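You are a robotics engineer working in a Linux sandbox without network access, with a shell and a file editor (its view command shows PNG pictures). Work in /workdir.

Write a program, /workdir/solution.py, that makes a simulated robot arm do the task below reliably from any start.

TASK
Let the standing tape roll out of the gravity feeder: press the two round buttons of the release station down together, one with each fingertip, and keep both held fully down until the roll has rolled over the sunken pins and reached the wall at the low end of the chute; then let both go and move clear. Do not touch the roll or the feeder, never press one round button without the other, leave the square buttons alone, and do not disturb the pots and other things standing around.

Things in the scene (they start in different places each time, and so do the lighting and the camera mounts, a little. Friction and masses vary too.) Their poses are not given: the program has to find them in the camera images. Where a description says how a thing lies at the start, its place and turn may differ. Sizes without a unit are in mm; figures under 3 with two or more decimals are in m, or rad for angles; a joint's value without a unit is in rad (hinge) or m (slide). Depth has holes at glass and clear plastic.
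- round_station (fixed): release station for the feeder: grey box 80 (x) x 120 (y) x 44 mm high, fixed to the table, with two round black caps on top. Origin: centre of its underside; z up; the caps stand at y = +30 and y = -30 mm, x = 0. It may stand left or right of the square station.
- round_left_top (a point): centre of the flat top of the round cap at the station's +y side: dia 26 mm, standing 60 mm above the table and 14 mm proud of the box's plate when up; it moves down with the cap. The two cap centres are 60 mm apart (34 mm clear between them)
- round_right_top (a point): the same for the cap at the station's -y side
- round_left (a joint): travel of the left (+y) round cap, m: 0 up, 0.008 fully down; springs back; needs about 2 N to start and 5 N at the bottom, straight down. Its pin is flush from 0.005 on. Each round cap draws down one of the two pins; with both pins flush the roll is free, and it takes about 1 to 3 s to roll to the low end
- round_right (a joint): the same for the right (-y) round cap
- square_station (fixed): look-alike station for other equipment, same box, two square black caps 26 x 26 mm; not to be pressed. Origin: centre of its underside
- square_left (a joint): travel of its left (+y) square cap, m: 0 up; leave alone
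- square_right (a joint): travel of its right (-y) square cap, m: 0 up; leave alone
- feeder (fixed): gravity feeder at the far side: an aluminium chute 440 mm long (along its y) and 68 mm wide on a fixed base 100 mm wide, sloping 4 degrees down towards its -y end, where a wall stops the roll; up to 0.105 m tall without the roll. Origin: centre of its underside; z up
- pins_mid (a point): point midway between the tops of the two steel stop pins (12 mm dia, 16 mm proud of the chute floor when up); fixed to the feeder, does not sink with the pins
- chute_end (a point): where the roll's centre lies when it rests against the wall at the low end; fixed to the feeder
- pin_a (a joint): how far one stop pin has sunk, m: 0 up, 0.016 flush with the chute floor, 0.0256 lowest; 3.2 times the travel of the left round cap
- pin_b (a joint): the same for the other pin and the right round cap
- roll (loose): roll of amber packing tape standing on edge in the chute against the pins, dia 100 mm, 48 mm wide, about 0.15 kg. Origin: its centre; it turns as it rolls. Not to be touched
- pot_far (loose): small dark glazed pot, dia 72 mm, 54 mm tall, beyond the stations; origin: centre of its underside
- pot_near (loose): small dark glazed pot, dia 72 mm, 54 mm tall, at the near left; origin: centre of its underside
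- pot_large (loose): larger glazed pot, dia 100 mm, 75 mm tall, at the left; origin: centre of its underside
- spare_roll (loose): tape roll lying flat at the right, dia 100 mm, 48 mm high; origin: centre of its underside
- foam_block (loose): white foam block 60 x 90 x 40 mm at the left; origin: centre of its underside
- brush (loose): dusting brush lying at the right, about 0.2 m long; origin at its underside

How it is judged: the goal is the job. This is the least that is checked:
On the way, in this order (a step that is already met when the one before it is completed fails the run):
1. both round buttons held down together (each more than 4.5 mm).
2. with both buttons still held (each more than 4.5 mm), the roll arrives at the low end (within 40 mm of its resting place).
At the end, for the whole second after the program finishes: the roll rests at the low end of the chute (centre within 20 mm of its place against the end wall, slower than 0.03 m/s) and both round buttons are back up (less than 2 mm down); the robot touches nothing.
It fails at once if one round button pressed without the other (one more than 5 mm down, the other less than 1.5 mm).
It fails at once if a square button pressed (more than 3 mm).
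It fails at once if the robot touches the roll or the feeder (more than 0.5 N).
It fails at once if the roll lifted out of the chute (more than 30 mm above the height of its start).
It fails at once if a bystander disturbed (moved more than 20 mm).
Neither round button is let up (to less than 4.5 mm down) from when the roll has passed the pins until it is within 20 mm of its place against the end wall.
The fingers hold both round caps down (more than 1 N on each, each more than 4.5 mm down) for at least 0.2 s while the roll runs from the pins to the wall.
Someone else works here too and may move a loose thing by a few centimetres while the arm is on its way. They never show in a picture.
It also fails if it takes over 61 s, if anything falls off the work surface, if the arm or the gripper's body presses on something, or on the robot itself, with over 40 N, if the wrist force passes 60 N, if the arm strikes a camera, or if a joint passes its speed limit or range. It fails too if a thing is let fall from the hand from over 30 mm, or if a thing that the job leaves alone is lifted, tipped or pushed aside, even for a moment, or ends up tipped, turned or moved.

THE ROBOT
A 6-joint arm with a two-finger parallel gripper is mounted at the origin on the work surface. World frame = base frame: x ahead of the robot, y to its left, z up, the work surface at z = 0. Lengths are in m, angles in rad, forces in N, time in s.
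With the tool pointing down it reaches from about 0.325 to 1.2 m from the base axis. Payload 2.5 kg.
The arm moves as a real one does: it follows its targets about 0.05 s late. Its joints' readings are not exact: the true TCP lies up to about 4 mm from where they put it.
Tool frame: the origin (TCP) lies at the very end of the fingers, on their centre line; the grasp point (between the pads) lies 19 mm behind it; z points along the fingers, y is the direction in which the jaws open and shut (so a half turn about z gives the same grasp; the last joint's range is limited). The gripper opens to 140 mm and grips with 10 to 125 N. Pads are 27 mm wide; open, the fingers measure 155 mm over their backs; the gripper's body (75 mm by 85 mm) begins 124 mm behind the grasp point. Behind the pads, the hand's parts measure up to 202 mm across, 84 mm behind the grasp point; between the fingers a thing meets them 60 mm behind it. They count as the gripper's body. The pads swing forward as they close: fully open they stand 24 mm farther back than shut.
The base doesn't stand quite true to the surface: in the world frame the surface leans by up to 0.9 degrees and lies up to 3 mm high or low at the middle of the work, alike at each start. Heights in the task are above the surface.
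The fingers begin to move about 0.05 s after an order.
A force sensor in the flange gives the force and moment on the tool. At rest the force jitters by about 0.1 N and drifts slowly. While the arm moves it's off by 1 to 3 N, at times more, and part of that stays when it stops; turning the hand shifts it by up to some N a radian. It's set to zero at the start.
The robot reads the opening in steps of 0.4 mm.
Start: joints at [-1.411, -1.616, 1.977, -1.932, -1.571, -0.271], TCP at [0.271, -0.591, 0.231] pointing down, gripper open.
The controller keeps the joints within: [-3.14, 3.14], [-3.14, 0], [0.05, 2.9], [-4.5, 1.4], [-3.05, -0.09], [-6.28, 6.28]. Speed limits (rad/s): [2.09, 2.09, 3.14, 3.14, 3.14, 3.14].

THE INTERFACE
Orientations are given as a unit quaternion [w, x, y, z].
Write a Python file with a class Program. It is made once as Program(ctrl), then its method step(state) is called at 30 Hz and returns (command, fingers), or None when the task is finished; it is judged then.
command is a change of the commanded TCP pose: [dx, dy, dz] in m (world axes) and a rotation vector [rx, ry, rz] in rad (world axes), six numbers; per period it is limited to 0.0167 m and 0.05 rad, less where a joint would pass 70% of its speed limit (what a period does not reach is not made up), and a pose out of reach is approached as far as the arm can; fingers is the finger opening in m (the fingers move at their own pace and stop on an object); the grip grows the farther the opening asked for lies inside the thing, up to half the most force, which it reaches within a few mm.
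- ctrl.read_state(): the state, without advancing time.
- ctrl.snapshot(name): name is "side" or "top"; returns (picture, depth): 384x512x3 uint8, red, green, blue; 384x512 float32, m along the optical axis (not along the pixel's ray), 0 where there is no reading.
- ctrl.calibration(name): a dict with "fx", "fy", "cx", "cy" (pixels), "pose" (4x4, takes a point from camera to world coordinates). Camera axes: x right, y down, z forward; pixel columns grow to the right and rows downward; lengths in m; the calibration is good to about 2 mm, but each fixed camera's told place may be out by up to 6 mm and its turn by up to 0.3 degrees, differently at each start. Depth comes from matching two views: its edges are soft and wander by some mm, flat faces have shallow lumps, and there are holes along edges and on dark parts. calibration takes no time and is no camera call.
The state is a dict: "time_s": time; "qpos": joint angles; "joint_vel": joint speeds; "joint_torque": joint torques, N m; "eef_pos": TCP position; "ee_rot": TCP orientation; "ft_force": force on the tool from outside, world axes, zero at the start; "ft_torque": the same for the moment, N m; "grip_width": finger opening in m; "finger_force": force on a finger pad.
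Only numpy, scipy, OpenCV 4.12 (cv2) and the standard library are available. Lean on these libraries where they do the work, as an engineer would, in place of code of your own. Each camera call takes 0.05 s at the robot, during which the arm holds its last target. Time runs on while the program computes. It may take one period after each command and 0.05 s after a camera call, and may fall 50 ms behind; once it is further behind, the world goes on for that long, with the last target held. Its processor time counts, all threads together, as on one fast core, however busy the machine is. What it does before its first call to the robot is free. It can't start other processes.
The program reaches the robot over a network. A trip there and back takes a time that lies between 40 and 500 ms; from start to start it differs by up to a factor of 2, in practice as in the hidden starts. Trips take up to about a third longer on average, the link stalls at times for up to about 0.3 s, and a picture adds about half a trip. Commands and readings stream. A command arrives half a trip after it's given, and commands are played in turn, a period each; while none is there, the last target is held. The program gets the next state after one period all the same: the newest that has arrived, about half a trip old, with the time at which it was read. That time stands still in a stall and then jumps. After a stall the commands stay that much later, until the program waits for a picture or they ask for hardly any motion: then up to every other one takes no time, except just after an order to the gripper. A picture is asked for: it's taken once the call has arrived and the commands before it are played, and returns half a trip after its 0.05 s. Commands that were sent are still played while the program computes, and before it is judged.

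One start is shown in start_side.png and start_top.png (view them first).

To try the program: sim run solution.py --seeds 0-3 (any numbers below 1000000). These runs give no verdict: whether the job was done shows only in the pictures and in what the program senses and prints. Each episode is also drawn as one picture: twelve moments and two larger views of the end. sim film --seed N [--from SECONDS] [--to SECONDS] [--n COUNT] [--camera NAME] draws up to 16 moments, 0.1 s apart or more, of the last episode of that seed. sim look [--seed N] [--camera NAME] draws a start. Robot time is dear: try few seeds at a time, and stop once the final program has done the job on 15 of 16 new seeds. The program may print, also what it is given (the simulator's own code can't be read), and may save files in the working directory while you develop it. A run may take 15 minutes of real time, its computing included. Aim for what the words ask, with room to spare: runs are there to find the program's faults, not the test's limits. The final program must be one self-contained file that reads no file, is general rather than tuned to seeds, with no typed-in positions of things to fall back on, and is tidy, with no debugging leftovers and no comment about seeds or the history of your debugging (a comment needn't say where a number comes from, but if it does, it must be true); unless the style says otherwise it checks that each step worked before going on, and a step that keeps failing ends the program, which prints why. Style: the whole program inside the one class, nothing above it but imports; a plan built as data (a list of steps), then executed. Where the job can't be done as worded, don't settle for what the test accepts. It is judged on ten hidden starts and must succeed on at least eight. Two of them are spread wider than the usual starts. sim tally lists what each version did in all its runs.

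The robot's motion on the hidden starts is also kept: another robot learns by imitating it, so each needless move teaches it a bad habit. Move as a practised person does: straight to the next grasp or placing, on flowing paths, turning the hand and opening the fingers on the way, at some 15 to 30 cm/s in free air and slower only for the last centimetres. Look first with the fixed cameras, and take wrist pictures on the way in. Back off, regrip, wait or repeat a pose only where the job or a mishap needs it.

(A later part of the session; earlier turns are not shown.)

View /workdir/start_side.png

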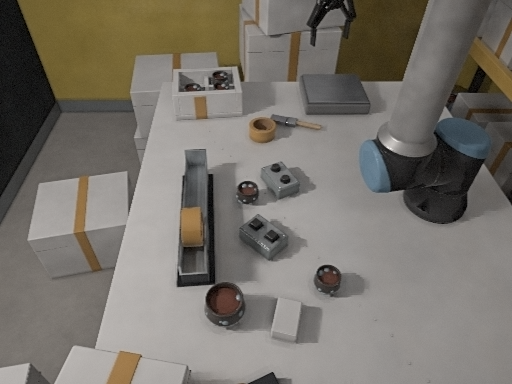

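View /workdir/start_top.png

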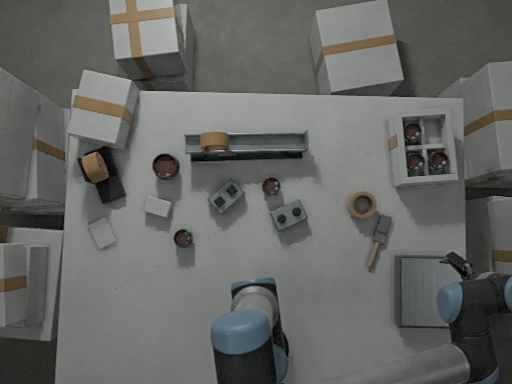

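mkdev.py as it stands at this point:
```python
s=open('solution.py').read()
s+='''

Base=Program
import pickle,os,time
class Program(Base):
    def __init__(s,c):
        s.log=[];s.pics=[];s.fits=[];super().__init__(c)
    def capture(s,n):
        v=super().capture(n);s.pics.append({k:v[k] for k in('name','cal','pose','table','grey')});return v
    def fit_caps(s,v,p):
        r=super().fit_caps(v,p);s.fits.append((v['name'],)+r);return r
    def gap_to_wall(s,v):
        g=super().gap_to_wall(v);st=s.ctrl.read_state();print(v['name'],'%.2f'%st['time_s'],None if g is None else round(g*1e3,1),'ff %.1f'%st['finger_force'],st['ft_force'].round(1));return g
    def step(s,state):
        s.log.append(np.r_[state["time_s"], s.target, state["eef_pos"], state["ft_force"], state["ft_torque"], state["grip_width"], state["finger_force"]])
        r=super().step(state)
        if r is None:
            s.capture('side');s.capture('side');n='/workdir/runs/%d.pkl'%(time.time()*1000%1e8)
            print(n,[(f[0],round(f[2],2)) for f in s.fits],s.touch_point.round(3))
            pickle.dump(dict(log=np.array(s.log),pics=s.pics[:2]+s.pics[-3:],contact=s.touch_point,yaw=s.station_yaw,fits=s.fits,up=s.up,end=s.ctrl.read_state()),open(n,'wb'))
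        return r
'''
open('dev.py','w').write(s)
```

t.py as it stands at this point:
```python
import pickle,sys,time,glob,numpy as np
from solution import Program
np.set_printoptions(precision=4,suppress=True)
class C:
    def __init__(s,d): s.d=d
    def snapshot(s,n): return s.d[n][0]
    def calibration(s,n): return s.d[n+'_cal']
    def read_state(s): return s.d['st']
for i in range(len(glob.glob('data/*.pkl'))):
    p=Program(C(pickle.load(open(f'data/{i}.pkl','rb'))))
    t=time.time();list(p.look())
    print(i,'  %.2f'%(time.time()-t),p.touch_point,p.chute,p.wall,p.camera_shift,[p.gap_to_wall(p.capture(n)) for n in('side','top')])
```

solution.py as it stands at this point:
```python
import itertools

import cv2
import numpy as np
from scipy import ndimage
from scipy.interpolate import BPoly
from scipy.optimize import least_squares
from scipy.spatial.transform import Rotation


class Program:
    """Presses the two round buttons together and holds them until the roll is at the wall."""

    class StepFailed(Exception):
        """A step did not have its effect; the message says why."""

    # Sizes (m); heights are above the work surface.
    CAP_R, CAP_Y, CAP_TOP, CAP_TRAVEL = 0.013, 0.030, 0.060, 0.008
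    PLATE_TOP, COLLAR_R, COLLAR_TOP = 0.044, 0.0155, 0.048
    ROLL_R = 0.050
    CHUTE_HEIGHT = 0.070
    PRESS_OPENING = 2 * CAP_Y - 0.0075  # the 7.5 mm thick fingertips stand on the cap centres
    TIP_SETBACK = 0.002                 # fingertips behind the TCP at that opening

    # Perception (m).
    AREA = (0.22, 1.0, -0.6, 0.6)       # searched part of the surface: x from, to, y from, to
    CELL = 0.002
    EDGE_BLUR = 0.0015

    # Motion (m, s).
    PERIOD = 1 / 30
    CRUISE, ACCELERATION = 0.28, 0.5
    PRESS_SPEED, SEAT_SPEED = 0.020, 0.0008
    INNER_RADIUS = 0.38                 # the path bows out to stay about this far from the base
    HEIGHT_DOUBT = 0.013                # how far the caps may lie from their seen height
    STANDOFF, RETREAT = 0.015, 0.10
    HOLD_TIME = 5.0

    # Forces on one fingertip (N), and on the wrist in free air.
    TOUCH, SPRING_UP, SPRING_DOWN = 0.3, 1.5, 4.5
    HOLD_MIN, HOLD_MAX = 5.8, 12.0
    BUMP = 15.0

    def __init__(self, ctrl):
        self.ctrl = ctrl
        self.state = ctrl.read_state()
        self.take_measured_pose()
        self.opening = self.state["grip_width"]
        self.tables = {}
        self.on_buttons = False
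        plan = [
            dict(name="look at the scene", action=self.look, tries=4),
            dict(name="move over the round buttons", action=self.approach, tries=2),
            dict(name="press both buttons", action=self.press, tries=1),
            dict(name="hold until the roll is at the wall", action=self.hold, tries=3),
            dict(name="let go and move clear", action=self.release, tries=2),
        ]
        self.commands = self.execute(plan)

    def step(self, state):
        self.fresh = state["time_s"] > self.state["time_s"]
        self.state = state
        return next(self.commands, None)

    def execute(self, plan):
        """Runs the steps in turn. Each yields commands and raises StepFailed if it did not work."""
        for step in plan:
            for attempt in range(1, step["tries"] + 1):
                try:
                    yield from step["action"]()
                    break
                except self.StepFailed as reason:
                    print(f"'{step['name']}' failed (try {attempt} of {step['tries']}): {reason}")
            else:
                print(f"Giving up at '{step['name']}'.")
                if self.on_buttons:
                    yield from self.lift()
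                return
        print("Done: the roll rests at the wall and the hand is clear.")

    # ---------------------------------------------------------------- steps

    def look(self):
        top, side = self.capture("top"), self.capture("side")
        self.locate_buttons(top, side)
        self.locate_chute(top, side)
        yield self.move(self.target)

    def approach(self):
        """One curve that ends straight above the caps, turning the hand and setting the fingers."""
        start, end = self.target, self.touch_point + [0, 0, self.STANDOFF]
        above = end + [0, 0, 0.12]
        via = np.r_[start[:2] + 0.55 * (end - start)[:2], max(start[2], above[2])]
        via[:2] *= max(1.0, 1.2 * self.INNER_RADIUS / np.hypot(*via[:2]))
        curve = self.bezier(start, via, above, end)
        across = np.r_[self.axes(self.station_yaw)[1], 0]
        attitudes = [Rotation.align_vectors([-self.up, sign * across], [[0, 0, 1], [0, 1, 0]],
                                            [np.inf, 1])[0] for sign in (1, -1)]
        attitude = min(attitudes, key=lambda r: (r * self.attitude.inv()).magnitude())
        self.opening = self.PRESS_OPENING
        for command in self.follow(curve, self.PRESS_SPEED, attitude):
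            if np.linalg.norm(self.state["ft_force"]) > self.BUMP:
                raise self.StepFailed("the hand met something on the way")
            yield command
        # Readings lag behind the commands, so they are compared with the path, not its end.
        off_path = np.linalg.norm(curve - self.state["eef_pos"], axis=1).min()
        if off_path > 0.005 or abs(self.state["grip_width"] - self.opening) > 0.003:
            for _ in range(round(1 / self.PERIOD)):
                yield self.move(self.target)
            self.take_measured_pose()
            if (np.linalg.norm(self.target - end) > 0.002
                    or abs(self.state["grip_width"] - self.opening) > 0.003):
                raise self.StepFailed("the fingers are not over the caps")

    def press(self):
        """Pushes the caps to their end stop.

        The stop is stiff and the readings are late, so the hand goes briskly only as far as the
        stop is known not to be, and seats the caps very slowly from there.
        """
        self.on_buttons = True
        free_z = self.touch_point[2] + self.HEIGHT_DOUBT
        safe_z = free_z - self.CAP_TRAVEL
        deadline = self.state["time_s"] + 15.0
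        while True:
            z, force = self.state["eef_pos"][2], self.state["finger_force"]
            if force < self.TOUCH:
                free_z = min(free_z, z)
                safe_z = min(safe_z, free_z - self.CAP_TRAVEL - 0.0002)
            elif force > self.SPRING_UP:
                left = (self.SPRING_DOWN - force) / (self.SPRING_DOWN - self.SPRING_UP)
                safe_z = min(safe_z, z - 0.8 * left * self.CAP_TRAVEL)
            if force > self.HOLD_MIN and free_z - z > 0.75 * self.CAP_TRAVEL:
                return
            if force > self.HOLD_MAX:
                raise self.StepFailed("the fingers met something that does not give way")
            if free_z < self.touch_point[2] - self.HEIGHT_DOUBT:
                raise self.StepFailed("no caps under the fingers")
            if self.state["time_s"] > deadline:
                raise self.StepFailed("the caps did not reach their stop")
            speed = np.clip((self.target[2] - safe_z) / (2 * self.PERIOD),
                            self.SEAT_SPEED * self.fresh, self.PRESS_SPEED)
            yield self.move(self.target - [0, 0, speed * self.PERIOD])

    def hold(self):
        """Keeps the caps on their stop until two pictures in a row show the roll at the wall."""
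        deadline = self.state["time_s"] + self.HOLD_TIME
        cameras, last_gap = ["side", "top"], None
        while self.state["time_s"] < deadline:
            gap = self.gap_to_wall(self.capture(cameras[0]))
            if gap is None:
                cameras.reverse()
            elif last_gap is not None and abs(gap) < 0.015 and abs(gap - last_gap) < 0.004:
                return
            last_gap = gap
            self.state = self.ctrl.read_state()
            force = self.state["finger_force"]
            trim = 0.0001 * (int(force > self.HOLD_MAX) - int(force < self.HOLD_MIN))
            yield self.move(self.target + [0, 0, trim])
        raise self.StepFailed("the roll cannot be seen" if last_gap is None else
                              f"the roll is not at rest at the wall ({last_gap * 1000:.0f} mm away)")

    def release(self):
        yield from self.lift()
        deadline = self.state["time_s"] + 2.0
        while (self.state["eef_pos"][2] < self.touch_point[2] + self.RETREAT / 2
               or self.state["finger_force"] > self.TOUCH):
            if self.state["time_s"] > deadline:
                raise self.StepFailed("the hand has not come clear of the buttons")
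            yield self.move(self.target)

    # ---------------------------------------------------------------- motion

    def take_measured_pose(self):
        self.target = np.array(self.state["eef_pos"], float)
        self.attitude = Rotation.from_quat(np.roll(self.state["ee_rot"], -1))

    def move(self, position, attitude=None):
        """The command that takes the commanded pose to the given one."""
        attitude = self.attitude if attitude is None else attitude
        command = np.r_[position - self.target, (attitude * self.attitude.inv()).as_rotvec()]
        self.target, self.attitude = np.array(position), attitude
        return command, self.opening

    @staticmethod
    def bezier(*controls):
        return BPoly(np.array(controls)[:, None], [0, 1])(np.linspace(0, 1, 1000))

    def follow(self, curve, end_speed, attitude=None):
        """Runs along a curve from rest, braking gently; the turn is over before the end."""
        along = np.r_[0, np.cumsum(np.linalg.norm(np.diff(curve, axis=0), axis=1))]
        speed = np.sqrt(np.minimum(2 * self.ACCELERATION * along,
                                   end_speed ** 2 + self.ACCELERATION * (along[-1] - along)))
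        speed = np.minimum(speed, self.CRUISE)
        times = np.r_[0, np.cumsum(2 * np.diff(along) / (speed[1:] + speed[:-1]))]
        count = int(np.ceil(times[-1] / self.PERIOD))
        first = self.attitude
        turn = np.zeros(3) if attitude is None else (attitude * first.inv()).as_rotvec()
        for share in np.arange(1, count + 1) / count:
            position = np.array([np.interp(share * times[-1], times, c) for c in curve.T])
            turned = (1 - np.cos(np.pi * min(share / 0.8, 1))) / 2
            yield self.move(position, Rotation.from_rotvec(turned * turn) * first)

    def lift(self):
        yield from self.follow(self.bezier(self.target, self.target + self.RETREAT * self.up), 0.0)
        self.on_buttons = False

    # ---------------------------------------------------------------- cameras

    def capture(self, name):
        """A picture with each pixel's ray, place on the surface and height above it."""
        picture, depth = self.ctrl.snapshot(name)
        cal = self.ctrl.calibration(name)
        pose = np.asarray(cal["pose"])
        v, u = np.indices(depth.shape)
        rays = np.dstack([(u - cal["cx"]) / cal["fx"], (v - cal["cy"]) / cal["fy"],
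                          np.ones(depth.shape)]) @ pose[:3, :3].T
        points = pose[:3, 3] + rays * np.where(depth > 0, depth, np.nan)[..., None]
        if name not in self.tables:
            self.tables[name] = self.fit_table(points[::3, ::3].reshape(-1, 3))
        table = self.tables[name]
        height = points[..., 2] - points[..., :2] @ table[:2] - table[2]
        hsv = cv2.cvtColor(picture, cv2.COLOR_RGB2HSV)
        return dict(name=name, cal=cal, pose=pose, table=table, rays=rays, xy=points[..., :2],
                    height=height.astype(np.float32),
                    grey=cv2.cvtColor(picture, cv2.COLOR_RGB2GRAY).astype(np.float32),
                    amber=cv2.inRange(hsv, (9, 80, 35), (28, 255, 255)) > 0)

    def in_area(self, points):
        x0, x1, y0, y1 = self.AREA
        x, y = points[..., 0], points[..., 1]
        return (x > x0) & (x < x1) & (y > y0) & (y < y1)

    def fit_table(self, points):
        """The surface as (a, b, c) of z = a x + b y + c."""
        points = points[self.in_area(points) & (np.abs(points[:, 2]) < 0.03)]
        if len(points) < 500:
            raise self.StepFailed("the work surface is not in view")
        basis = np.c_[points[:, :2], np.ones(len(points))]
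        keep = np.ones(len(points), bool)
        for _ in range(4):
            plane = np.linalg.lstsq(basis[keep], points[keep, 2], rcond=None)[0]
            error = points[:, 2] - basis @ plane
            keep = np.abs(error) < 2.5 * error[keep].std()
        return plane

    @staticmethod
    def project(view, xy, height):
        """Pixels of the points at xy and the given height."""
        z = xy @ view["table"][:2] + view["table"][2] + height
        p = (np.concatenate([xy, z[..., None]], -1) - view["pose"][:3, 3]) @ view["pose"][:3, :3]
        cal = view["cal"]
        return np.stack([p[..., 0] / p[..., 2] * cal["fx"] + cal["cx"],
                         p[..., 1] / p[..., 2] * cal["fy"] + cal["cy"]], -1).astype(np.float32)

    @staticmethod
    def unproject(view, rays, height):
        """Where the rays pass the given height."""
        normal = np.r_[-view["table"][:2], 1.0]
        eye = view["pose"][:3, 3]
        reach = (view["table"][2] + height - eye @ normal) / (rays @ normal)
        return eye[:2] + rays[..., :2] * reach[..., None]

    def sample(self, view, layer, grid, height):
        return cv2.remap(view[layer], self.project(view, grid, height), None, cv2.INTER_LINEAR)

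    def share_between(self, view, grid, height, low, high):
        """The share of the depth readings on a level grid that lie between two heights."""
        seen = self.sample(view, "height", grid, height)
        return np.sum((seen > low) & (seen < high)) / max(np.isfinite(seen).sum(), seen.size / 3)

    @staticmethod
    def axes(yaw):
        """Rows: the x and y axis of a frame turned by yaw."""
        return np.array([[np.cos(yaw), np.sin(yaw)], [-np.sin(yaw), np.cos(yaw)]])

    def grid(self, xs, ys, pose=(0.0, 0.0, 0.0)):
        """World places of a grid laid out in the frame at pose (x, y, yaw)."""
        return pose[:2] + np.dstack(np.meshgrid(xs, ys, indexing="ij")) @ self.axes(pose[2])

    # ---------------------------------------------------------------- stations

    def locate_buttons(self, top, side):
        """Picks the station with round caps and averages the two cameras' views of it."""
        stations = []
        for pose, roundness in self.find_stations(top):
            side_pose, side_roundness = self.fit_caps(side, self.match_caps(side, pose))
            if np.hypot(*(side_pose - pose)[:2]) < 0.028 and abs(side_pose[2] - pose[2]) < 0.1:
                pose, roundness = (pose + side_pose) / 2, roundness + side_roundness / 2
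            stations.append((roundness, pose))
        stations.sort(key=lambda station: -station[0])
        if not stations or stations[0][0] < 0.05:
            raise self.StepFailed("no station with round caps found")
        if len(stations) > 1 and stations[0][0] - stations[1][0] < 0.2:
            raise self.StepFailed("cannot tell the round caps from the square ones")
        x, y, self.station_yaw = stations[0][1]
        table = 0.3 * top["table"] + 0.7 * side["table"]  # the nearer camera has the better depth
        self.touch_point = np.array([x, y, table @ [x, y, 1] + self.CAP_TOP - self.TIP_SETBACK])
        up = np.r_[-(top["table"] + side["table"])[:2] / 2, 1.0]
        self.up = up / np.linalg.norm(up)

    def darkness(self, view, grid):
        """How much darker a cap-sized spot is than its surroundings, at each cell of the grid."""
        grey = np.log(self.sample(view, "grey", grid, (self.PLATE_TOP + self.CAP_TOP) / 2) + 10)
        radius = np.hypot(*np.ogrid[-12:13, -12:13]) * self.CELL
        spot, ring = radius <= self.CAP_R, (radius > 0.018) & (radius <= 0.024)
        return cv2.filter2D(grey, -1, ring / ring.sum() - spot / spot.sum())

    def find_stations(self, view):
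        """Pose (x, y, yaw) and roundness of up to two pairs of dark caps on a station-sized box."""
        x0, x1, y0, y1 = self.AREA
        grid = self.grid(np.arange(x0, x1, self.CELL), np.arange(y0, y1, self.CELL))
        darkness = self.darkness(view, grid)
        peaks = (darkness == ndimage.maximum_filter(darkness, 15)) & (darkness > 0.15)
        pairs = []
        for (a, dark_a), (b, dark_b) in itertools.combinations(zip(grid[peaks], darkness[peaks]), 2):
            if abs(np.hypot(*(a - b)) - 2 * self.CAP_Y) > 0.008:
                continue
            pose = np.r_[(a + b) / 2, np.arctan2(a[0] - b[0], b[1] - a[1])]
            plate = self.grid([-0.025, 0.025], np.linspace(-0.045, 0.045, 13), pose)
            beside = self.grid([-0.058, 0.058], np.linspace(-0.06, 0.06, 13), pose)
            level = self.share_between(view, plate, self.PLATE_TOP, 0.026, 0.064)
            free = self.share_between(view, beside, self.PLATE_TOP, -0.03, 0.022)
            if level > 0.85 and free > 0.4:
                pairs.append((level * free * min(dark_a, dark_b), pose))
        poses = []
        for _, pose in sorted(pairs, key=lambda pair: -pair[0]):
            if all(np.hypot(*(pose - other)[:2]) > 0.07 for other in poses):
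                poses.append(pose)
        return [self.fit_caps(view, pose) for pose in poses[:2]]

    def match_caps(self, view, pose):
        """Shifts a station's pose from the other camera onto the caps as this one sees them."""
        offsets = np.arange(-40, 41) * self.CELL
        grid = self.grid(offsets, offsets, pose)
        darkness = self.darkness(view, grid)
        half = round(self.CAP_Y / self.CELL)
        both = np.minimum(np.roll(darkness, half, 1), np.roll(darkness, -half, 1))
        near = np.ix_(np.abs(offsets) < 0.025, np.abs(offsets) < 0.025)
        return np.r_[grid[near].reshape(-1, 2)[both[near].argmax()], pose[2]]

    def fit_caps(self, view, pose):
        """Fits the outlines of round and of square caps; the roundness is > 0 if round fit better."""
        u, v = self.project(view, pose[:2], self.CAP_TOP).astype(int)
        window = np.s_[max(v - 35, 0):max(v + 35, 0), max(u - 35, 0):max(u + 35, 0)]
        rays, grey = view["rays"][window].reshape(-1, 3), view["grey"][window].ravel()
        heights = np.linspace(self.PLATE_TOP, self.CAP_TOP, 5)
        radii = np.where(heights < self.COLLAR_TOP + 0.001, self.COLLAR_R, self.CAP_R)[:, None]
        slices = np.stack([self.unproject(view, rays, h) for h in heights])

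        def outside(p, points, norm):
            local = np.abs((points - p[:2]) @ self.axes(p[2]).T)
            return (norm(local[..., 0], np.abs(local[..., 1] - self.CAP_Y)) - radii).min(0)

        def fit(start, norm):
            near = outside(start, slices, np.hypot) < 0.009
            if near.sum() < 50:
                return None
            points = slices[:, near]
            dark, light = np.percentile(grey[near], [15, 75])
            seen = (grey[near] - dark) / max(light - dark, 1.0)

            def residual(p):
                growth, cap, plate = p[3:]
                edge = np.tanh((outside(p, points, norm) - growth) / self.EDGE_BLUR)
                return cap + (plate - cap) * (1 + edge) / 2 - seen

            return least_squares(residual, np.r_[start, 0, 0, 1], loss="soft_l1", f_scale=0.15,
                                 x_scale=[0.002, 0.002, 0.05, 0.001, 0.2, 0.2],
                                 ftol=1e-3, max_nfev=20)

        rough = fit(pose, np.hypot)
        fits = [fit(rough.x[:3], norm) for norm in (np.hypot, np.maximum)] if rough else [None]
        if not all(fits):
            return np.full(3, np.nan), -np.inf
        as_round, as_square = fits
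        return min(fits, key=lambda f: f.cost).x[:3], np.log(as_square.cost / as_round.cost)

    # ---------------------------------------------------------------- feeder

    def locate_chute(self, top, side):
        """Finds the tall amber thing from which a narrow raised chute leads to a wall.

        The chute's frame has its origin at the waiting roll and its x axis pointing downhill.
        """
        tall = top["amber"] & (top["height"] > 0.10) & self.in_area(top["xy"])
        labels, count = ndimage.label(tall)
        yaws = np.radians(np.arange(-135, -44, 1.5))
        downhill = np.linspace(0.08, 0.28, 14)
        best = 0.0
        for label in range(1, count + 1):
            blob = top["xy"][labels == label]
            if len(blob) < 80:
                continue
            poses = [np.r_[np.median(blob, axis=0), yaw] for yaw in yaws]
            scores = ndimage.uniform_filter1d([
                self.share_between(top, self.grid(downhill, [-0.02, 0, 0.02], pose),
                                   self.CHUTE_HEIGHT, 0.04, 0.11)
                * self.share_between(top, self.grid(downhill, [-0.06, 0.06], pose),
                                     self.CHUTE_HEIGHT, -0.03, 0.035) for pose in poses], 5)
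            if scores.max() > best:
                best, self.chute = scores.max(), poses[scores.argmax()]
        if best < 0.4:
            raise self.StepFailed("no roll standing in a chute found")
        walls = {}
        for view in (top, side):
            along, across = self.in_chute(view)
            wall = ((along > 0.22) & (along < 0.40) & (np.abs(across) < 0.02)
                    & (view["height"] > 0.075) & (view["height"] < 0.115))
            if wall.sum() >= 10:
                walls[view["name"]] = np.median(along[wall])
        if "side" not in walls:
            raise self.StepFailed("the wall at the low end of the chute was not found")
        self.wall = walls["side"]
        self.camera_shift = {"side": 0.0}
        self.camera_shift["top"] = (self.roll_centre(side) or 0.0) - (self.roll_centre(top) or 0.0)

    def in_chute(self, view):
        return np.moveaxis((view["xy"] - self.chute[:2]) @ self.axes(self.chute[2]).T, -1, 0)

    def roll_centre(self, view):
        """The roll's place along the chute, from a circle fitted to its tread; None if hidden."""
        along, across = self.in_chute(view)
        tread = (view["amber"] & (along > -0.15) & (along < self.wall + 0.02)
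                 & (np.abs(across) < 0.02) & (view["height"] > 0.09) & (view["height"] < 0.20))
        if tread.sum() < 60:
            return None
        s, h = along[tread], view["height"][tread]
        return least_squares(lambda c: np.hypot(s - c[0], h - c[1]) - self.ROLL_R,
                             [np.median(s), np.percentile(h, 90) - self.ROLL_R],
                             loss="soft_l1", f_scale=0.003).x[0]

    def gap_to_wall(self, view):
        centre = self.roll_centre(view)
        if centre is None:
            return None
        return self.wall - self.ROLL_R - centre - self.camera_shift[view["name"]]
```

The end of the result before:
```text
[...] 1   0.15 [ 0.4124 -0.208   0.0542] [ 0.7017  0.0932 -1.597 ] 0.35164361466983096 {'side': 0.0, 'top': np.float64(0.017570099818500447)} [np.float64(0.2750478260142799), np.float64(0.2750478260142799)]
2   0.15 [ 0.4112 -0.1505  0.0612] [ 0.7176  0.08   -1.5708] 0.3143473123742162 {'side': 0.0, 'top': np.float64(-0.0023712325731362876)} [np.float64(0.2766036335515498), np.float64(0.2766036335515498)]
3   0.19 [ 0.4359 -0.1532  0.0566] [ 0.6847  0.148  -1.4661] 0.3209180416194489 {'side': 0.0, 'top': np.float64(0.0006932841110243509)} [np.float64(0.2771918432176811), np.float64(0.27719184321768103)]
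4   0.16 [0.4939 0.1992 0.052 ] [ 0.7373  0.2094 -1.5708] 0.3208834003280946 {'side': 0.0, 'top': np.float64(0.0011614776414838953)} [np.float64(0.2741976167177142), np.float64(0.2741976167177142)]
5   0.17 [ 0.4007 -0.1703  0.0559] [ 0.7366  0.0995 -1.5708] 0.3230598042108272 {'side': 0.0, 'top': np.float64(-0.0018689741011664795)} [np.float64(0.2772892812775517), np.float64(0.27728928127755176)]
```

```bash
cd /workdir; sed -i 's/labels, count = ndimage.label(tall)/labels, count = ndimage.label(ndimage.binary_closing(tall, iterations=3) | tall)/; s/blob = top\["xy"\]\[labels == label\]/blob = top["xy"][tall \& (labels == label)]/' solution.py; python3 t.py | cut -c1-160; python3 mkdev.py; rm runs/*; sim run dev.py --seeds 0-3
```

```text
0   0.17 [0.4472 0.1649 0.0544] [ 0.7158  0.1808 -1.4399] 0.32088802512118675 {'side': 0.0, 'top': np.float64(0.0007941608155107825)} [np.float64(0.274738854883
1   0.18 [ 0.4124 -0.208   0.0542] [ 0.7003  0.0878 -1.597 ] 0.3459151984570416 {'side': 0.0, 'top': np.float64(0.017630999922379098)} [np.float64(0.27485364347
2   0.19 [ 0.4112 -0.1505  0.0612] [ 0.7174  0.0822 -1.5708] 0.3165853230883915 {'side': 0.0, 'top': np.float64(-0.002218334831721411)} [np.float64(0.2766733000
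3   0.16 [ 0.4359 -0.1532  0.0566] [ 0.6847  0.148  -1.4661] 0.3209180416194489 {'side': 0.0, 'top': np.float64(0.0006932841110243509)} [np.float64(0.2771918432
4   0.16 [0.4939 0.1992 0.052 ] [ 0.7373  0.2094 -1.5708] 0.3208834003280946 {'side': 0.0, 'top': np.float64(0.0011614776414838953)} [np.float64(0.2741976167177
5   0.16 [ 0.4007 -0.1703  0.0559] [ 0.7365  0.0998 -1.5708] 0.3234438487665163 {'side': 0.0, 'top': np.float64(-0.001850126419996915)} [np.float64(0.2773394751
seed 0: ran (9.86 s, 0.18 s of it while the program computed)
  peaks (forces smoothed over 0.04 s; joint_speed as a share of its limit): {'wrist_N': 17.38, 'joint_speed': 0.33}
  printed:
    side 6.63 0.6 ff 7.8 [-13.4  -0.5  15.5]
    side 6.91 2.1 ff 7.7 [-13.4  -0.5  15.1]
    Done: the roll rests at the wall and the hand is clear.
    /workdir/runs/15983719.pkl [('top', np.float64(0.56)), ('top', np.float64(-0.42)), ('side', np.float64(0.39)), ('side', np.float64(-0.07))] [0.447 0.165 0.054]
seed 1: ran (9.37 s, 0.19 s of it while the program computed)
  peaks (forces smoothed over 0.04 s; joint_speed as a share of its limit): {'wrist_N': 17.07, 'joint_speed': 0.5}
  printed:
    side 5.53 4.6 ff 7.6 [-12.4   6.9  15.8]
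    side 5.86 0.4 ff 7.6 [-12.6   7.   15.6]
    side 6.22 0.4 ff 7.6 [-12.5   7.2  15.9]
    Done: the roll rests at the wall and the hand is clear.
    /workdir/runs/15983965.pkl [('top', np.float64(-0.47)), ('top', np.float64(0.33)), ('side', np.float64(-0.14)), ('side', np.float64(0.09))] [ 0.412 -0.208  0.054]
seed 2: ran (9.19 s, 0.17 s of it while the program computed)
  peaks (forces smoothed over 0.04 s; joint_speed as a share of its limit): {'wrist_N': 19.23, 'joint_speed': 0.24}
  printed:
    side 5.86 -0.9 ff 8.5 [-6.3  6.7 17.9]
    side 6.17 -0.0 ff 8.5 [-6.1  7.  18.1]
    Done: the roll rests at the wall and the hand is clear.
    /workdir/runs/15983626.pkl [('top', np.float64(0.47)), ('top', np.float64(-0.53)), ('side', np.float64(0.13)), ('side', np.float64(-0.24))] [ 0.436 -0.153  0.057]
seed 3: ran (8.95 s, 0.14 s of it while the program computed)
  peaks (forces smoothed over 0.04 s; joint_speed as a share of its limit): {'wrist_N': 16.3, 'joint_speed': 0.23}
  printed:
    side 5.65 4.4 ff 7.4 [-7.1  5.3 14.4]
    side 5.92 1.2 ff 7.3 [-7.2  5.1 14.2]
    Done: the roll rests at the wall and the hand is clear.
    /workdir/runs/15984052.pkl [('top', np.float64(0.66)), ('top', np.float64(-0.26)), ('side', np.float64(0.1)), ('side', np.float64(-0.17))] [ 0.411 -0.151  0.061]
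seed 0 drawn, picture: /workdir/pics/film_11_0.png
seed 1 drawn, picture: /workdir/pics/film_11_1.png
seed 2 drawn, picture: /workdir/pics/film_11_2.png
seed 3 drawn, picture: /workdir/pics/film_11_3.png
4 run
```

```bash
cd /workdir; cat > an.py <<'E'
import pickle,sys,glob,numpy as np,cv2
from solution import Program as P
np.set_printoptions(precision=2,suppress=True,linewidth=200)
tiles=[]
for f in sorted(glob.glob('runs/*.pkl')):
    d=pickle.load(open(f,'rb'));L=d['log'];c=d['contact'];F=L[:,14];z=(L[:,6]-c[2])*1e3
    i=np.argmax(F>.3);j=np.argmax(F>5.8);k=np.argmax(z<z[j]+3.1);m=np.argmax(z<z[j]+.5)
    ramp=(F>1.4)&(F<4.6)&(np.arange(len(F))<j)&(np.arange(len(F))>i)
    print(f,'touch z %.1f..%.1f bottom %.2f | t standoff %.2f touch %.2f 5mm %.2f 7.6mm %.2f seated %.2f'%(z[i-1],z[i],z[j],L[np.argmax(z<15),0],L[i,0],L[k,0],L[m,0],L[j,0]),'Fmax %.1f'%F.max())
    if len(sys.argv)>1: print(np.c_[L[:,0],(L[:,3]-c[2])*1e3,z,F][i-3:j+4].T)
    v=d['pics'][-1];tcp=d['end']['eef_pos'];h=0.052+tcp[2]-L[j,6]
    sp=min([x[1] for x in d['fits'] if x[0]=='side'],key=lambda p:np.hypot(*(p[:2]-c[:2])))
    sp=sp.copy();sp[:2]+=tcp[:2]-L[j,4:6]
    r=.0004;g=sp[:2]+np.dstack(np.meshgrid(np.arange(.05,-.05,-r),np.arange(.07,-.07,-r),indexing='ij'))
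    im=cv2.cvtColor(cv2.remap(v['grey'],P.project(v,g,h),None,cv2.INTER_CUBIC).clip(0,255).astype('u1'),cv2.COLOR_GRAY2BGR)
    for s in(1,-1):
        q=s*.03*P.axes(sp[2])[1];cv2.circle(im,(int((.07-q[1])/r),int((.05-q[0])/r)),int(.013/r),(0,0,255),1)
        cv2.circle(im,(int((.07-q[1])/r),int((.05-q[0])/r)),2,(0,0,255),-1)
    tiles.append(cv2.convertScaleAbs(im,alpha=1.4))
while len(tiles)%4: tiles.append(tiles[0]*0)
cv2.imwrite('pics/a.png',np.vstack([np.hstack(tiles[i:i+4]) for i in range(0,len(tiles),4)]))
E
python3 an.py v
```

View /workdir/pics/a.png

```text
runs/15983626.pkl touch z 1.7..1.1 bottom -6.65 | t standoff 3.63 touch 4.32 5mm 4.57 7.6mm 4.88 seated 5.57 Fmax 8.5
[[ 4.22  4.26  4.28  4.32  4.37  4.4   4.43  4.46  4.5   4.53  4.57  4.6   4.63  4.67  4.7   4.73  4.73  4.73  4.73  4.73  4.88  4.93  4.95  4.98  5.03  5.07  5.1   5.13  5.17  5.2   5.21  5.24
   5.3   5.33  5.36  5.4   5.41  5.43  5.5   5.53  5.57  5.89  6.2   6.23]
 [-1.67 -2.33 -3.   -3.67 -4.33 -5.   -5.67 -6.07 -6.27 -6.37 -6.42 -6.45 -6.48 -6.5  -6.53 -6.56 -6.58 -6.58 -6.58 -6.58 -6.58 -6.61 -6.64 -6.66 -6.69 -6.72 -6.74 -6.77 -6.8  -6.82 -6.85 -6.88
  -6.9  -6.93 -6.96 -6.98 -7.01 -7.04 -7.06 -7.09 -7.12 -7.12 -6.84 -6.01]
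 [ 2.9   2.23  1.73  1.09  0.14 -0.51 -1.16 -1.65 -2.46 -3.12 -3.77 -4.43 -5.07 -5.6  -5.94 -6.12 -6.12 -6.12 -6.12 -6.12 -6.3  -6.31 -6.31 -6.31 -6.33 -6.35 -6.36 -6.38 -6.41 -6.44 -6.44 -6.47
  -6.51 -6.53 -6.56 -6.59 -6.6  -6.61 -6.63 -6.65 -6.65 -6.7  -6.71 -6.71]
 [ 0.    0.    0.    1.73  2.11  2.35  2.59  2.77  3.07  3.32  3.56  3.8   4.02  4.17  4.26  4.32  4.32  4.32  4.32  4.32  4.36  4.36  4.36  4.36  4.37  4.37  4.39  4.39  4.4   4.41  4.41  4.42
   4.44  4.45  4.46  4.47  4.47  4.76  5.14  5.7   6.01  8.49  8.45  8.45]]
runs/15983719.pkl touch z 5.4..4.2 bottom -3.68 | t standoff 4.58 touch 5.12 5mm 5.38 7.6mm 5.75 seated 6.38 Fmax 7.8
[[ 4.99  5.02  5.06  5.12  5.14  5.17  5.21  5.24  5.28  5.32  5.35  5.38  5.42  5.44  5.47  5.52  5.55  5.58  5.62  5.63  5.68  5.72  5.75  5.77  5.8   5.85  5.88  5.9   5.93  5.97  6.01  6.05
   6.08  6.11  6.13  6.18  6.22  6.25  6.28  6.3   6.33  6.38  6.67  6.95  6.98]
 [ 2.33  1.67  1.    0.33 -0.33 -1.   -1.67 -2.24 -2.52 -2.66 -2.73 -2.78 -2.88 -3.01 -3.17 -3.32 -3.44 -3.52 -3.55 -3.58 -3.61 -3.63 -3.66 -3.69 -3.71 -3.74 -3.77 -3.79 -3.82 -3.85 -3.87 -3.9
  -3.93 -3.95 -3.98 -4.01 -4.03 -4.06 -4.09 -4.11 -4.14 -4.17 -4.17 -3.89 -3.06]
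 [ 6.73  6.23  5.4   4.24  3.77  3.14  2.5   1.85  1.2   0.39 -0.27 -0.92 -1.54 -1.92 -2.26 -2.47 -2.54 -2.6  -2.68 -2.74 -2.95 -3.09 -3.2  -3.24 -3.3  -3.36 -3.38 -3.39 -3.41 -3.44 -3.46 -3.49
  -3.52 -3.54 -3.56 -3.6  -3.62 -3.63 -3.64 -3.64 -3.66 -3.68 -3.74 -3.74 -3.74]
 [ 0.    0.    0.    0.99  1.93  2.03  2.27  2.51  2.75  3.06  3.3   3.54  3.75  3.84  3.93  3.99  4.01  4.04  4.08  4.1   4.18  4.23  4.26  4.27  4.29  4.31  4.32  4.32  4.33  4.34  4.35  4.36
   4.37  4.38  4.38  4.42  4.86  5.2   5.25  5.45  5.67  6.16  7.78  7.75  7.75]]
runs/15983965.pkl touch z 4.2..3.6 bottom -4.11 | t standoff 3.54 touch 4.12 5mm 4.36 7.6mm 4.54 seated 5.16 Fmax 7.6
[[ 4.01  4.04  4.08  4.12  4.15  4.17  4.21  4.24  4.28  4.3   4.33  4.36  4.41  4.44  4.47  4.51  4.54  4.58  4.61  4.65  4.67  4.71  4.76  4.79  4.82  4.85  4.88  4.92  4.95  4.98  5.01  5.04
   5.07  5.1   5.12  5.16  5.58  5.91  6.26]
 [ 0.33 -0.33 -1.   -1.67 -2.33 -3.   -3.49 -3.73 -3.85 -3.91 -3.94 -3.97 -3.99 -4.02 -4.05 -4.07 -4.1  -4.13 -4.16 -4.19 -4.21 -4.24 -4.27 -4.29 -4.32 -4.35 -4.37 -4.4  -4.43 -4.45 -4.48 -4.51
  -4.53 -4.56 -4.59 -4.61 -4.61 -4.61 -4.34]
 [ 5.73  5.06  4.23  3.59  2.97  2.49  1.84  1.19  0.37  0.05 -0.44 -1.1  -2.08 -2.7  -3.18 -3.47 -3.64 -3.73 -3.76 -3.77 -3.78 -3.79 -3.82 -3.85 -3.88 -3.92 -3.95 -3.98 -4.   -4.02 -4.04 -4.06
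  -4.08 -4.09 -4.1  -4.11 -4.19 -4.19 -4.19]
 [ 0.    0.    0.    1.09  1.93  2.12  2.36  2.6   2.9   3.02  3.2   3.44  3.81  4.01  4.14  4.21  4.26  4.28  4.29  4.3   4.3   4.31  4.32  4.34  4.34  4.35  4.37  4.37  4.39  4.39  4.59  4.92
   5.16  5.46  5.68  5.97  7.63  7.62  7.62]]
runs/15984052.pkl touch z -3.1..-3.7 bottom -11.43 | t standoff 3.46 touch 4.40 5mm 4.66 7.6mm 4.83 seated 5.43 Fmax 7.4
[[  4.3    4.33   4.37   4.4    4.43   4.46   4.49   4.53   4.57   4.61   4.63   4.66   4.69   4.73   4.77   4.8    4.83   4.86   4.89   4.92   4.97   5.     5.03   5.07   5.1    5.12   5.15   5.17
    5.23   5.27   5.3    5.33   5.38   5.4    5.43   5.68   5.94   5.97]
 [ -5.67  -6.33  -7.    -7.67  -8.33  -9.    -9.67 -10.33 -10.82 -11.06 -11.19 -11.25 -11.28 -11.3  -11.33 -11.36 -11.38 -11.41 -11.44 -11.46 -11.49 -11.52 -11.54 -11.57 -11.6  -11.62 -11.65 -11.68
  -11.7  -11.73 -11.76 -11.78 -11.81 -11.84 -11.86 -11.86 -11.59 -10.76]
 [ -1.77  -2.44  -3.11  -3.75  -4.37  -4.86  -5.51  -6.32  -6.97  -7.79  -8.28  -8.77  -9.42 -10.14 -10.58 -10.84 -10.96 -11.05 -11.09 -11.11 -11.12 -11.14 -11.16 -11.18 -11.21 -11.22 -11.25 -11.26
  -11.31 -11.34 -11.36 -11.39 -11.4  -11.41 -11.43 -11.48 -11.48 -11.48]
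 [  0.     0.     0.     1.82   1.97   2.15   2.39   2.69   2.93   3.24   3.42   3.6    3.84   4.09   4.21   4.28   4.31   4.33   4.34   4.35   4.36   4.37   4.37   4.38   4.39   4.4    4.41   4.41
    4.43   4.44   4.45   4.87   5.35   5.62   5.96   7.36   7.32   7.32]]
```

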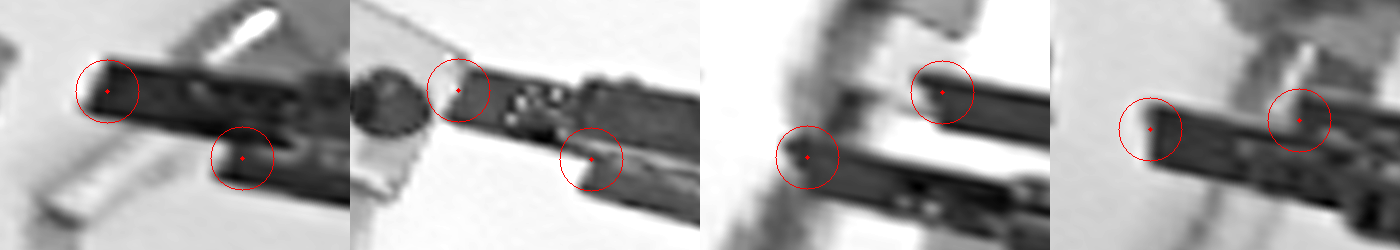

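```bash
cd /workdir; python3 - <<'E'
s=open('solution.py').read()
def R(a,b):
    global s
    assert s.count(a)==1,a
    s=s.replace(a,b)
R('''    TIP_SETBACK = 0.002                 # fingertips behind the TCP at that opening
''','')
R(' + self.CAP_TOP - self.TIP_SETBACK]',' + self.CAP_TOP]')
R('''    STANDOFF, RETREAT''','''    ARM_GIVE = 0.0003                   # how far the arm yields with both caps on their stop
    STANDOFF, RETREAT''')
R('free_z - self.CAP_TRAVEL - 0.0002)','free_z - self.CAP_TRAVEL - self.ARM_GIVE)')
R('z - 0.8 * left * self.CAP_TRAVEL)','z - 0.9 * left * self.CAP_TRAVEL - self.ARM_GIVE)')
R('self.touch_point[2] - self.HEIGHT_DOUBT:','self.touch_point[2] - 2 * self.HEIGHT_DOUBT:')
R('''        self.on_buttons = False
        plan''','''        self.fresh = True
        self.hand_in_scene = False
        plan''')
R('if self.on_buttons:','if self.hand_in_scene:')
R('''        self.on_buttons = True
''','')
R('        self.on_buttons = False\n','        self.hand_in_scene = False\n')
R('''        attitude = min(attitudes, key=lambda r: (r * self.attitude.inv()).magnitude())
        self.opening = self.PRESS_OPENING
''','''        # Of the two equal attitudes, take the one that goes with the swing of the base.
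        swing = np.arctan2(end[1], end[0]) - np.arctan2(start[1], start[0])
        carried = Rotation.from_euler("z", swing / 2) * self.attitude
        attitude = min(attitudes, key=lambda r: (r * carried.inv()).magnitude())
        self.opening = self.PRESS_OPENING
        self.hand_in_scene = True
''')
a=s.index('        walls = {}');b=s.index('    def in_chute')
s=s[:a]+'''        along, across = self.in_chute(side)
        wall = ((along > 0.22) & (along < 0.40) & (np.abs(across) < 0.02)
                & (side["height"] > 0.075) & (side["height"] < 0.115))
        if wall.sum() < 10:
            raise self.StepFailed("the wall at the low end of the chute was not found")
        self.wall = np.median(along[wall])
        # Only the side camera faces the wall; the waiting roll carries its place over to the top one.
        centres = [self.roll_centre(view) for view in (top, side)]
        shift = 0.0 if None in centres else centres[0] - centres[1]
        self.resting_place = dict(side=self.wall - self.ROLL_R, top=self.wall - self.ROLL_R + shift)

'''+s[b:]
R('''        if centre is None:
            return None
        return self.wall - self.ROLL_R - centre - self.camera_shift[view["name"]]''','''        return None if centre is None else self.resting_place[view["name"]] - centre''')
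R('''    # Forces on one fingertip (N), and on the wrist in free air.
    TOUCH, SPRING_UP, SPRING_DOWN = 0.3, 1.5, 4.5
    HOLD_MIN, HOLD_MAX = 5.8, 12.0
    BUMP = 15.0
''','''    # Forces (N); all but the last are readings of the finger pad.
    TOUCH = 0.3
    SPRING_UP, SPRING_DOWN = 1.5, 4.5   # a cap's spring at the two ends of its travel
    HOLD_MIN, HOLD_MAX = 5.8, 12.0      # firmly on the stop
    BUMP = 15.0                         # at the wrist, in free air
''')
open('solution.py','w').write(s)
E
sed -i 's/p.camera_shift/p.resting_place/' t.py; python3 t.py | cut -c1-200
python3 - <<'E'
s=open('mkdev.py').read()
s=s.replace("s.capture('side');s.capture('side');","print('top gap',Base.gap_to_wall(s,s.capture('top')));s.capture('side');")
s=s.replace("    def fit_caps","""    def locate_chute(s,t,d):
        super().locate_chute(t,d);print('chute',s.chute.round(3),s.resting_place)
    def fit_caps""")
open('mkdev.py','w').write(s)
E
python3 mkdev.py; rm runs/*; sim run dev.py --seeds 4-11; python3 an.py
```

View /workdir/pics/a.png

```text
0   0.26 [0.4472 0.1649 0.0564] [ 0.7158  0.1808 -1.4399] 0.32088802512118675 {'side': np.float64(0.27088802512118676), 'top': np.float64(0.270093864305676)} [np.float64(0.27473885488348726), np.float
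1   0.23 [ 0.4124 -0.208   0.0562] [ 0.7003  0.0878 -1.597 ] 0.3459151984570416 {'side': np.float64(0.2959151984570416), 'top': np.float64(0.2782841985346625)} [np.float64(0.27485364347126234), np.flo
2   0.22 [ 0.4112 -0.1505  0.0632] [ 0.7174  0.0822 -1.5708] 0.3165853230883915 {'side': np.float64(0.2665853230883915), 'top': np.float64(0.2688036579201129)} [np.float64(0.276673300015923), np.float
3   0.22 [ 0.4359 -0.1532  0.0586] [ 0.6847  0.148  -1.4661] 0.3209180416194489 {'side': np.float64(0.27091804161944893), 'top': np.float64(0.27022475750842456)} [np.float64(0.2771918432176811), np.fl
4   0.21 [0.4939 0.1992 0.054 ] [ 0.7373  0.2094 -1.5708] 0.3208834003280946 {'side': np.float64(0.2708834003280946), 'top': np.float64(0.2697219226866107)} [np.float64(0.2741976167177142), np.float64
5   0.17 [ 0.4007 -0.1703  0.0579] [ 0.7365  0.0998 -1.5708] 0.3234438487665163 {'side': np.float64(0.2734438487665163), 'top': np.float64(0.2752939751865132)} [np.float64(0.27733947516335455), np.flo
seed 4: ran (10.07 s, 0.11 s of it while the program computed)
  peaks (forces smoothed over 0.04 s; joint_speed as a share of its limit): {'wrist_N': 17.51, 'joint_speed': 0.31}
  printed:
    chute [ 0.737  0.209 -1.571] {'side': np.float64(0.2723559170679546), 'top': np.float64(0.2701956441728587)}
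    side 6.36 117.2 ff 7.8 [-5.4 -2.1 15.7]
    side 6.70 4.5 ff 7.3 [-4.5 -2.2 14.9]
    side 7.05 0.5 ff 7.3 [-4.5 -1.9 15.1]
    Done: the roll rests at the wall and the hand is clear.
    top gap -0.0020828830817262722
    /workdir/runs/16073188.pkl [('top', np.float64(0.49)), ('top', np.float64(-0.33)), ('side', np.float64(0.35)), ('side', np.float64(-0.06))] [0.494 0.199 0.054]
seed 5: ran (10.12 s, 0.18 s of it while the program computed)
  peaks (forces smoothed over 0.04 s; joint_speed as a share of its limit): {'wrist_N': 21.31, 'joint_speed': 0.22}
  printed:
    chute [ 0.737  0.1   -1.571] {'side': np.float64(0.2720026580426078), 'top': np.float64(0.2741024764126793)}
    side 5.85 80.5 ff 9.4 [-8.3  4.5 19.5]
    side 6.34 0.4 ff 8.7 [-7.4  4.1 18.1]
    side 6.77 0.5 ff 8.7 [-7.4  4.1 18. ]
    Done: the roll rests at the wall and the hand is clear.
    top gap 0.002566913668608839
    /workdir/runs/16073996.pkl [('top', np.float64(0.58)), ('top', np.float64(-0.43)), ('side', np.float64(0.06)), ('side', np.float64(-0.19))] [ 0.401 -0.17   0.058]
seed 6: ran (9.17 s, 0.14 s of it while the program computed)
  peaks (forces smoothed over 0.04 s; joint_speed as a share of its limit): {'wrist_N': 20.31, 'joint_speed': 0.19}
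  printed:
    chute [ 0.719 -0.018 -1.676] {'side': np.float64(0.2688472108697358), 'top': np.float64(0.26493239875487945)}
    side 5.24 139.9 ff 9.0 [-12.2   6.1  18.2]
    side 5.56 25.5 ff 8.4 [-11.5   5.3  17.2]
    side 5.85 -2.2 ff 8.4 [-11.5   5.3  17.3]
    side 6.12 -1.4 ff 8.4 [-11.7   5.7  17.1]
    Done: the roll rests at the wall and the hand is clear.
    top gap -0.012737288392285717
    /workdir/runs/16073221.pkl [('top', np.float64(0.61)), ('top', np.float64(-0.48)), ('side', np.float64(0.19)), ('side', np.float64(-0.67))] [ 0.391 -0.22   0.058]
seed 7: ran (9.2 s, 0.13 s of it while the program computed)
  peaks (forces smoothed over 0.04 s; joint_speed as a share of its limit): {'wrist_N': 19.1, 'joint_speed': 0.21}
  printed:
    chute [ 0.727  0.    -1.623] {'side': np.float64(0.27513877690676725), 'top': np.float64(0.2755765507934973)}
    side 5.18 151.1 ff 8.4 [-8.2  8.  17.3]
    side 5.50 21.9 ff 7.9 [-7.7  7.4 16.7]
    side 5.83 3.2 ff 7.9 [-7.6  7.7 16.5]
    side 6.14 2.0 ff 7.9 [-7.7  7.6 16.6]
    Done: the roll rests at the wall and the hand is clear.
    top gap -0.0002068290528783323
    /workdir/runs/16073787.pkl [('top', np.float64(0.6)), ('top', np.float64(-0.39)), ('side', np.float64(0.2)), ('side', np.float64(-0.38))] [ 0.425 -0.2    0.057]
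seed 8: ran (10.79 s, 0.17 s of it while the program computed)
  peaks (forces smoothed over 0.04 s; joint_speed as a share of its limit): {'wrist_N': 17.93, 'joint_speed': 0.32}
  printed:
    chute [ 0.758  0.072 -1.623] {'side': np.float64(0.27606331818084756), 'top': np.float64(0.2718457468016962)}
    side 6.85 93.8 ff 8.0 [ 0.4 -0.2 16. ]
    side 7.12 4.3 ff 7.4 [ 1.5 -0.  14.4]
    side 7.43 -0.5 ff 7.4 [ 1.5  0.1 14.7]
    side 7.76 -1.0 ff 7.4 [ 1.5  0.3 15.1]
    Done: the roll rests at the wall and the hand is clear.
    top gap 0.0022415002375793525
    /workdir/runs/16086889.pkl [('top', np.float64(0.66)), ('top', np.float64(-0.57)), ('side', np.float64(0.16)), ('side', np.float64(-0.04))] [0.454 0.17  0.061]
seed 9: ran (8.49 s, 0.17 s of it while the program computed)
  peaks (forces smoothed over 0.04 s; joint_speed as a share of its limit): {'wrist_N': 16.89, 'joint_speed': 0.25}
  printed:
    chute [ 0.681 -0.011 -1.702] {'side': np.float64(0.27245749978498573), 'top': np.float64(0.27200395425614143)}
    side 4.80 125.9 ff 7.5 [-7.  10.1 15.1]
    side 5.12 4.2 ff 7.0 [-6.7  9.8 13.9]
    side 5.45 0.8 ff 7.0 [-6.6  9.7 14.2]
    Done: the roll rests at the wall and the hand is clear.
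    top gap 0.0011579407313539458
    /workdir/runs/16085887.pkl [('top', np.float64(0.58)), ('top', np.float64(-0.46)), ('side', np.float64(0.08)), ('side', np.float64(-0.17))] [ 0.404 -0.223  0.053]
seed 10: ran (11.0 s, 0.18 s of it while the program computed)
  peaks (forces smoothed over 0.04 s; joint_speed as a share of its limit): {'wrist_N': 17.55, 'joint_speed': 0.32}
  printed:
    chute [ 0.709  0.209 -1.545] {'side': np.float64(0.26566465795844485), 'top': np.float64(0.2676279527521464)}
    side 7.12 69.7 ff 7.8 [-8.1 -2.6 16.2]
    side 7.51 2.2 ff 7.3 [-7.1 -2.5 15.3]
    side 7.87 0.0 ff 7.3 [-7.  -2.6 14.8]
    Done: the roll rests at the wall and the hand is clear.
    top gap -0.0021579094314759795
    /workdir/runs/16087077.pkl [('top', np.float64(0.66)), ('top', np.float64(-0.42)), ('side', np.float64(0.4)), ('side', np.float64(-0.18))] [0.46  0.19  0.062]
seed 11: ran (10.31 s, 0.1 s of it while the program computed)
  peaks (forces smoothed over 0.04 s; joint_speed as a share of its limit): {'wrist_N': 18.51, 'joint_speed': 0.32}
  printed:
    chute [ 0.737  0.046 -1.492] {'side': np.float64(0.2705925400634285), 'top': np.float64(0.26539100205730926)}
    side 6.47 140.7 ff 8.2 [-7.3  1.2 17.5]
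    side 6.74 44.1 ff 7.8 [-5.5  1.2 16.2]
    side 6.99 1.9 ff 7.7 [-6.   1.3 16.4]
    side 7.30 1.0 ff 7.7 [-6.4  1.3 16.4]
    Done: the roll rests at the wall and the hand is clear.
    top gap -0.005415432180694957
    /workdir/runs/16087924.pkl [('top', np.float64(0.58)), ('top', np.float64(-0.41)), ('side', np.float64(0.38)), ('side', np.float64(-0.12))] [0.435 0.098 0.064]
seed 4 drawn, picture: /workdir/pics/film_19_4.png
seed 5 drawn, picture: /workdir/pics/film_19_5.png
seed 6 drawn, picture: /workdir/pics/film_19_6.png
seed 7 drawn, picture: /workdir/pics/film_19_7.png
seed 8 drawn, picture: /workdir/pics/film_19_8.png
seed 9 drawn, picture: /workdir/pics/film_19_9.png
seed 10 drawn, picture: /workdir/pics/film_19_10.png
seed 11 drawn, picture: /workdir/pics/film_19_11.png
8 run
runs/16073188.pkl touch z 5.8..5.4 bottom -2.52 | t standoff 4.89 touch 5.38 5mm 5.68 7.6mm 5.83 seated 6.09 Fmax 7.7
runs/16073221.pkl touch z -0.3..-0.9 bottom -8.46 | t standoff 3.46 touch 4.33 5mm 4.63 7.6mm 4.79 seated 4.97 Fmax 8.9
runs/16073787.pkl touch z 0.7..0.3 bottom -7.44 | t standoff 3.58 touch 4.28 5mm 4.54 7.6mm 4.69 seated 4.88 Fmax 8.4
runs/16073996.pkl touch z -0.2..-0.8 bottom -8.41 | t standoff 3.98 touch 4.77 5mm 5.01 7.6mm 5.16 seated 5.47 Fmax 9.4
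runs/16085887.pkl touch z 6.1..5.2 bottom -2.91 | t standoff 3.31 touch 3.78 5mm 4.08 7.6mm 4.33 seated 4.52 Fmax 7.5
runs/16086889.pkl touch z -1.5..-2.2 bottom -10.22 | t standoff 4.88 touch 5.77 5mm 6.07 7.6mm 6.37 seated 6.57 Fmax 7.9
runs/16087077.pkl touch z -2.6..-3.2 bottom -10.97 | t standoff 5.08 touch 6.04 5mm 6.37 7.6mm 6.54 seated 6.84 Fmax 7.4
runs/16087924.pkl touch z -5.4..-6.0 bottom -13.73 | t standoff 4.46 touch 5.57 5mm 5.87 7.6mm 6.00 seated 6.23 Fmax 8.2
```

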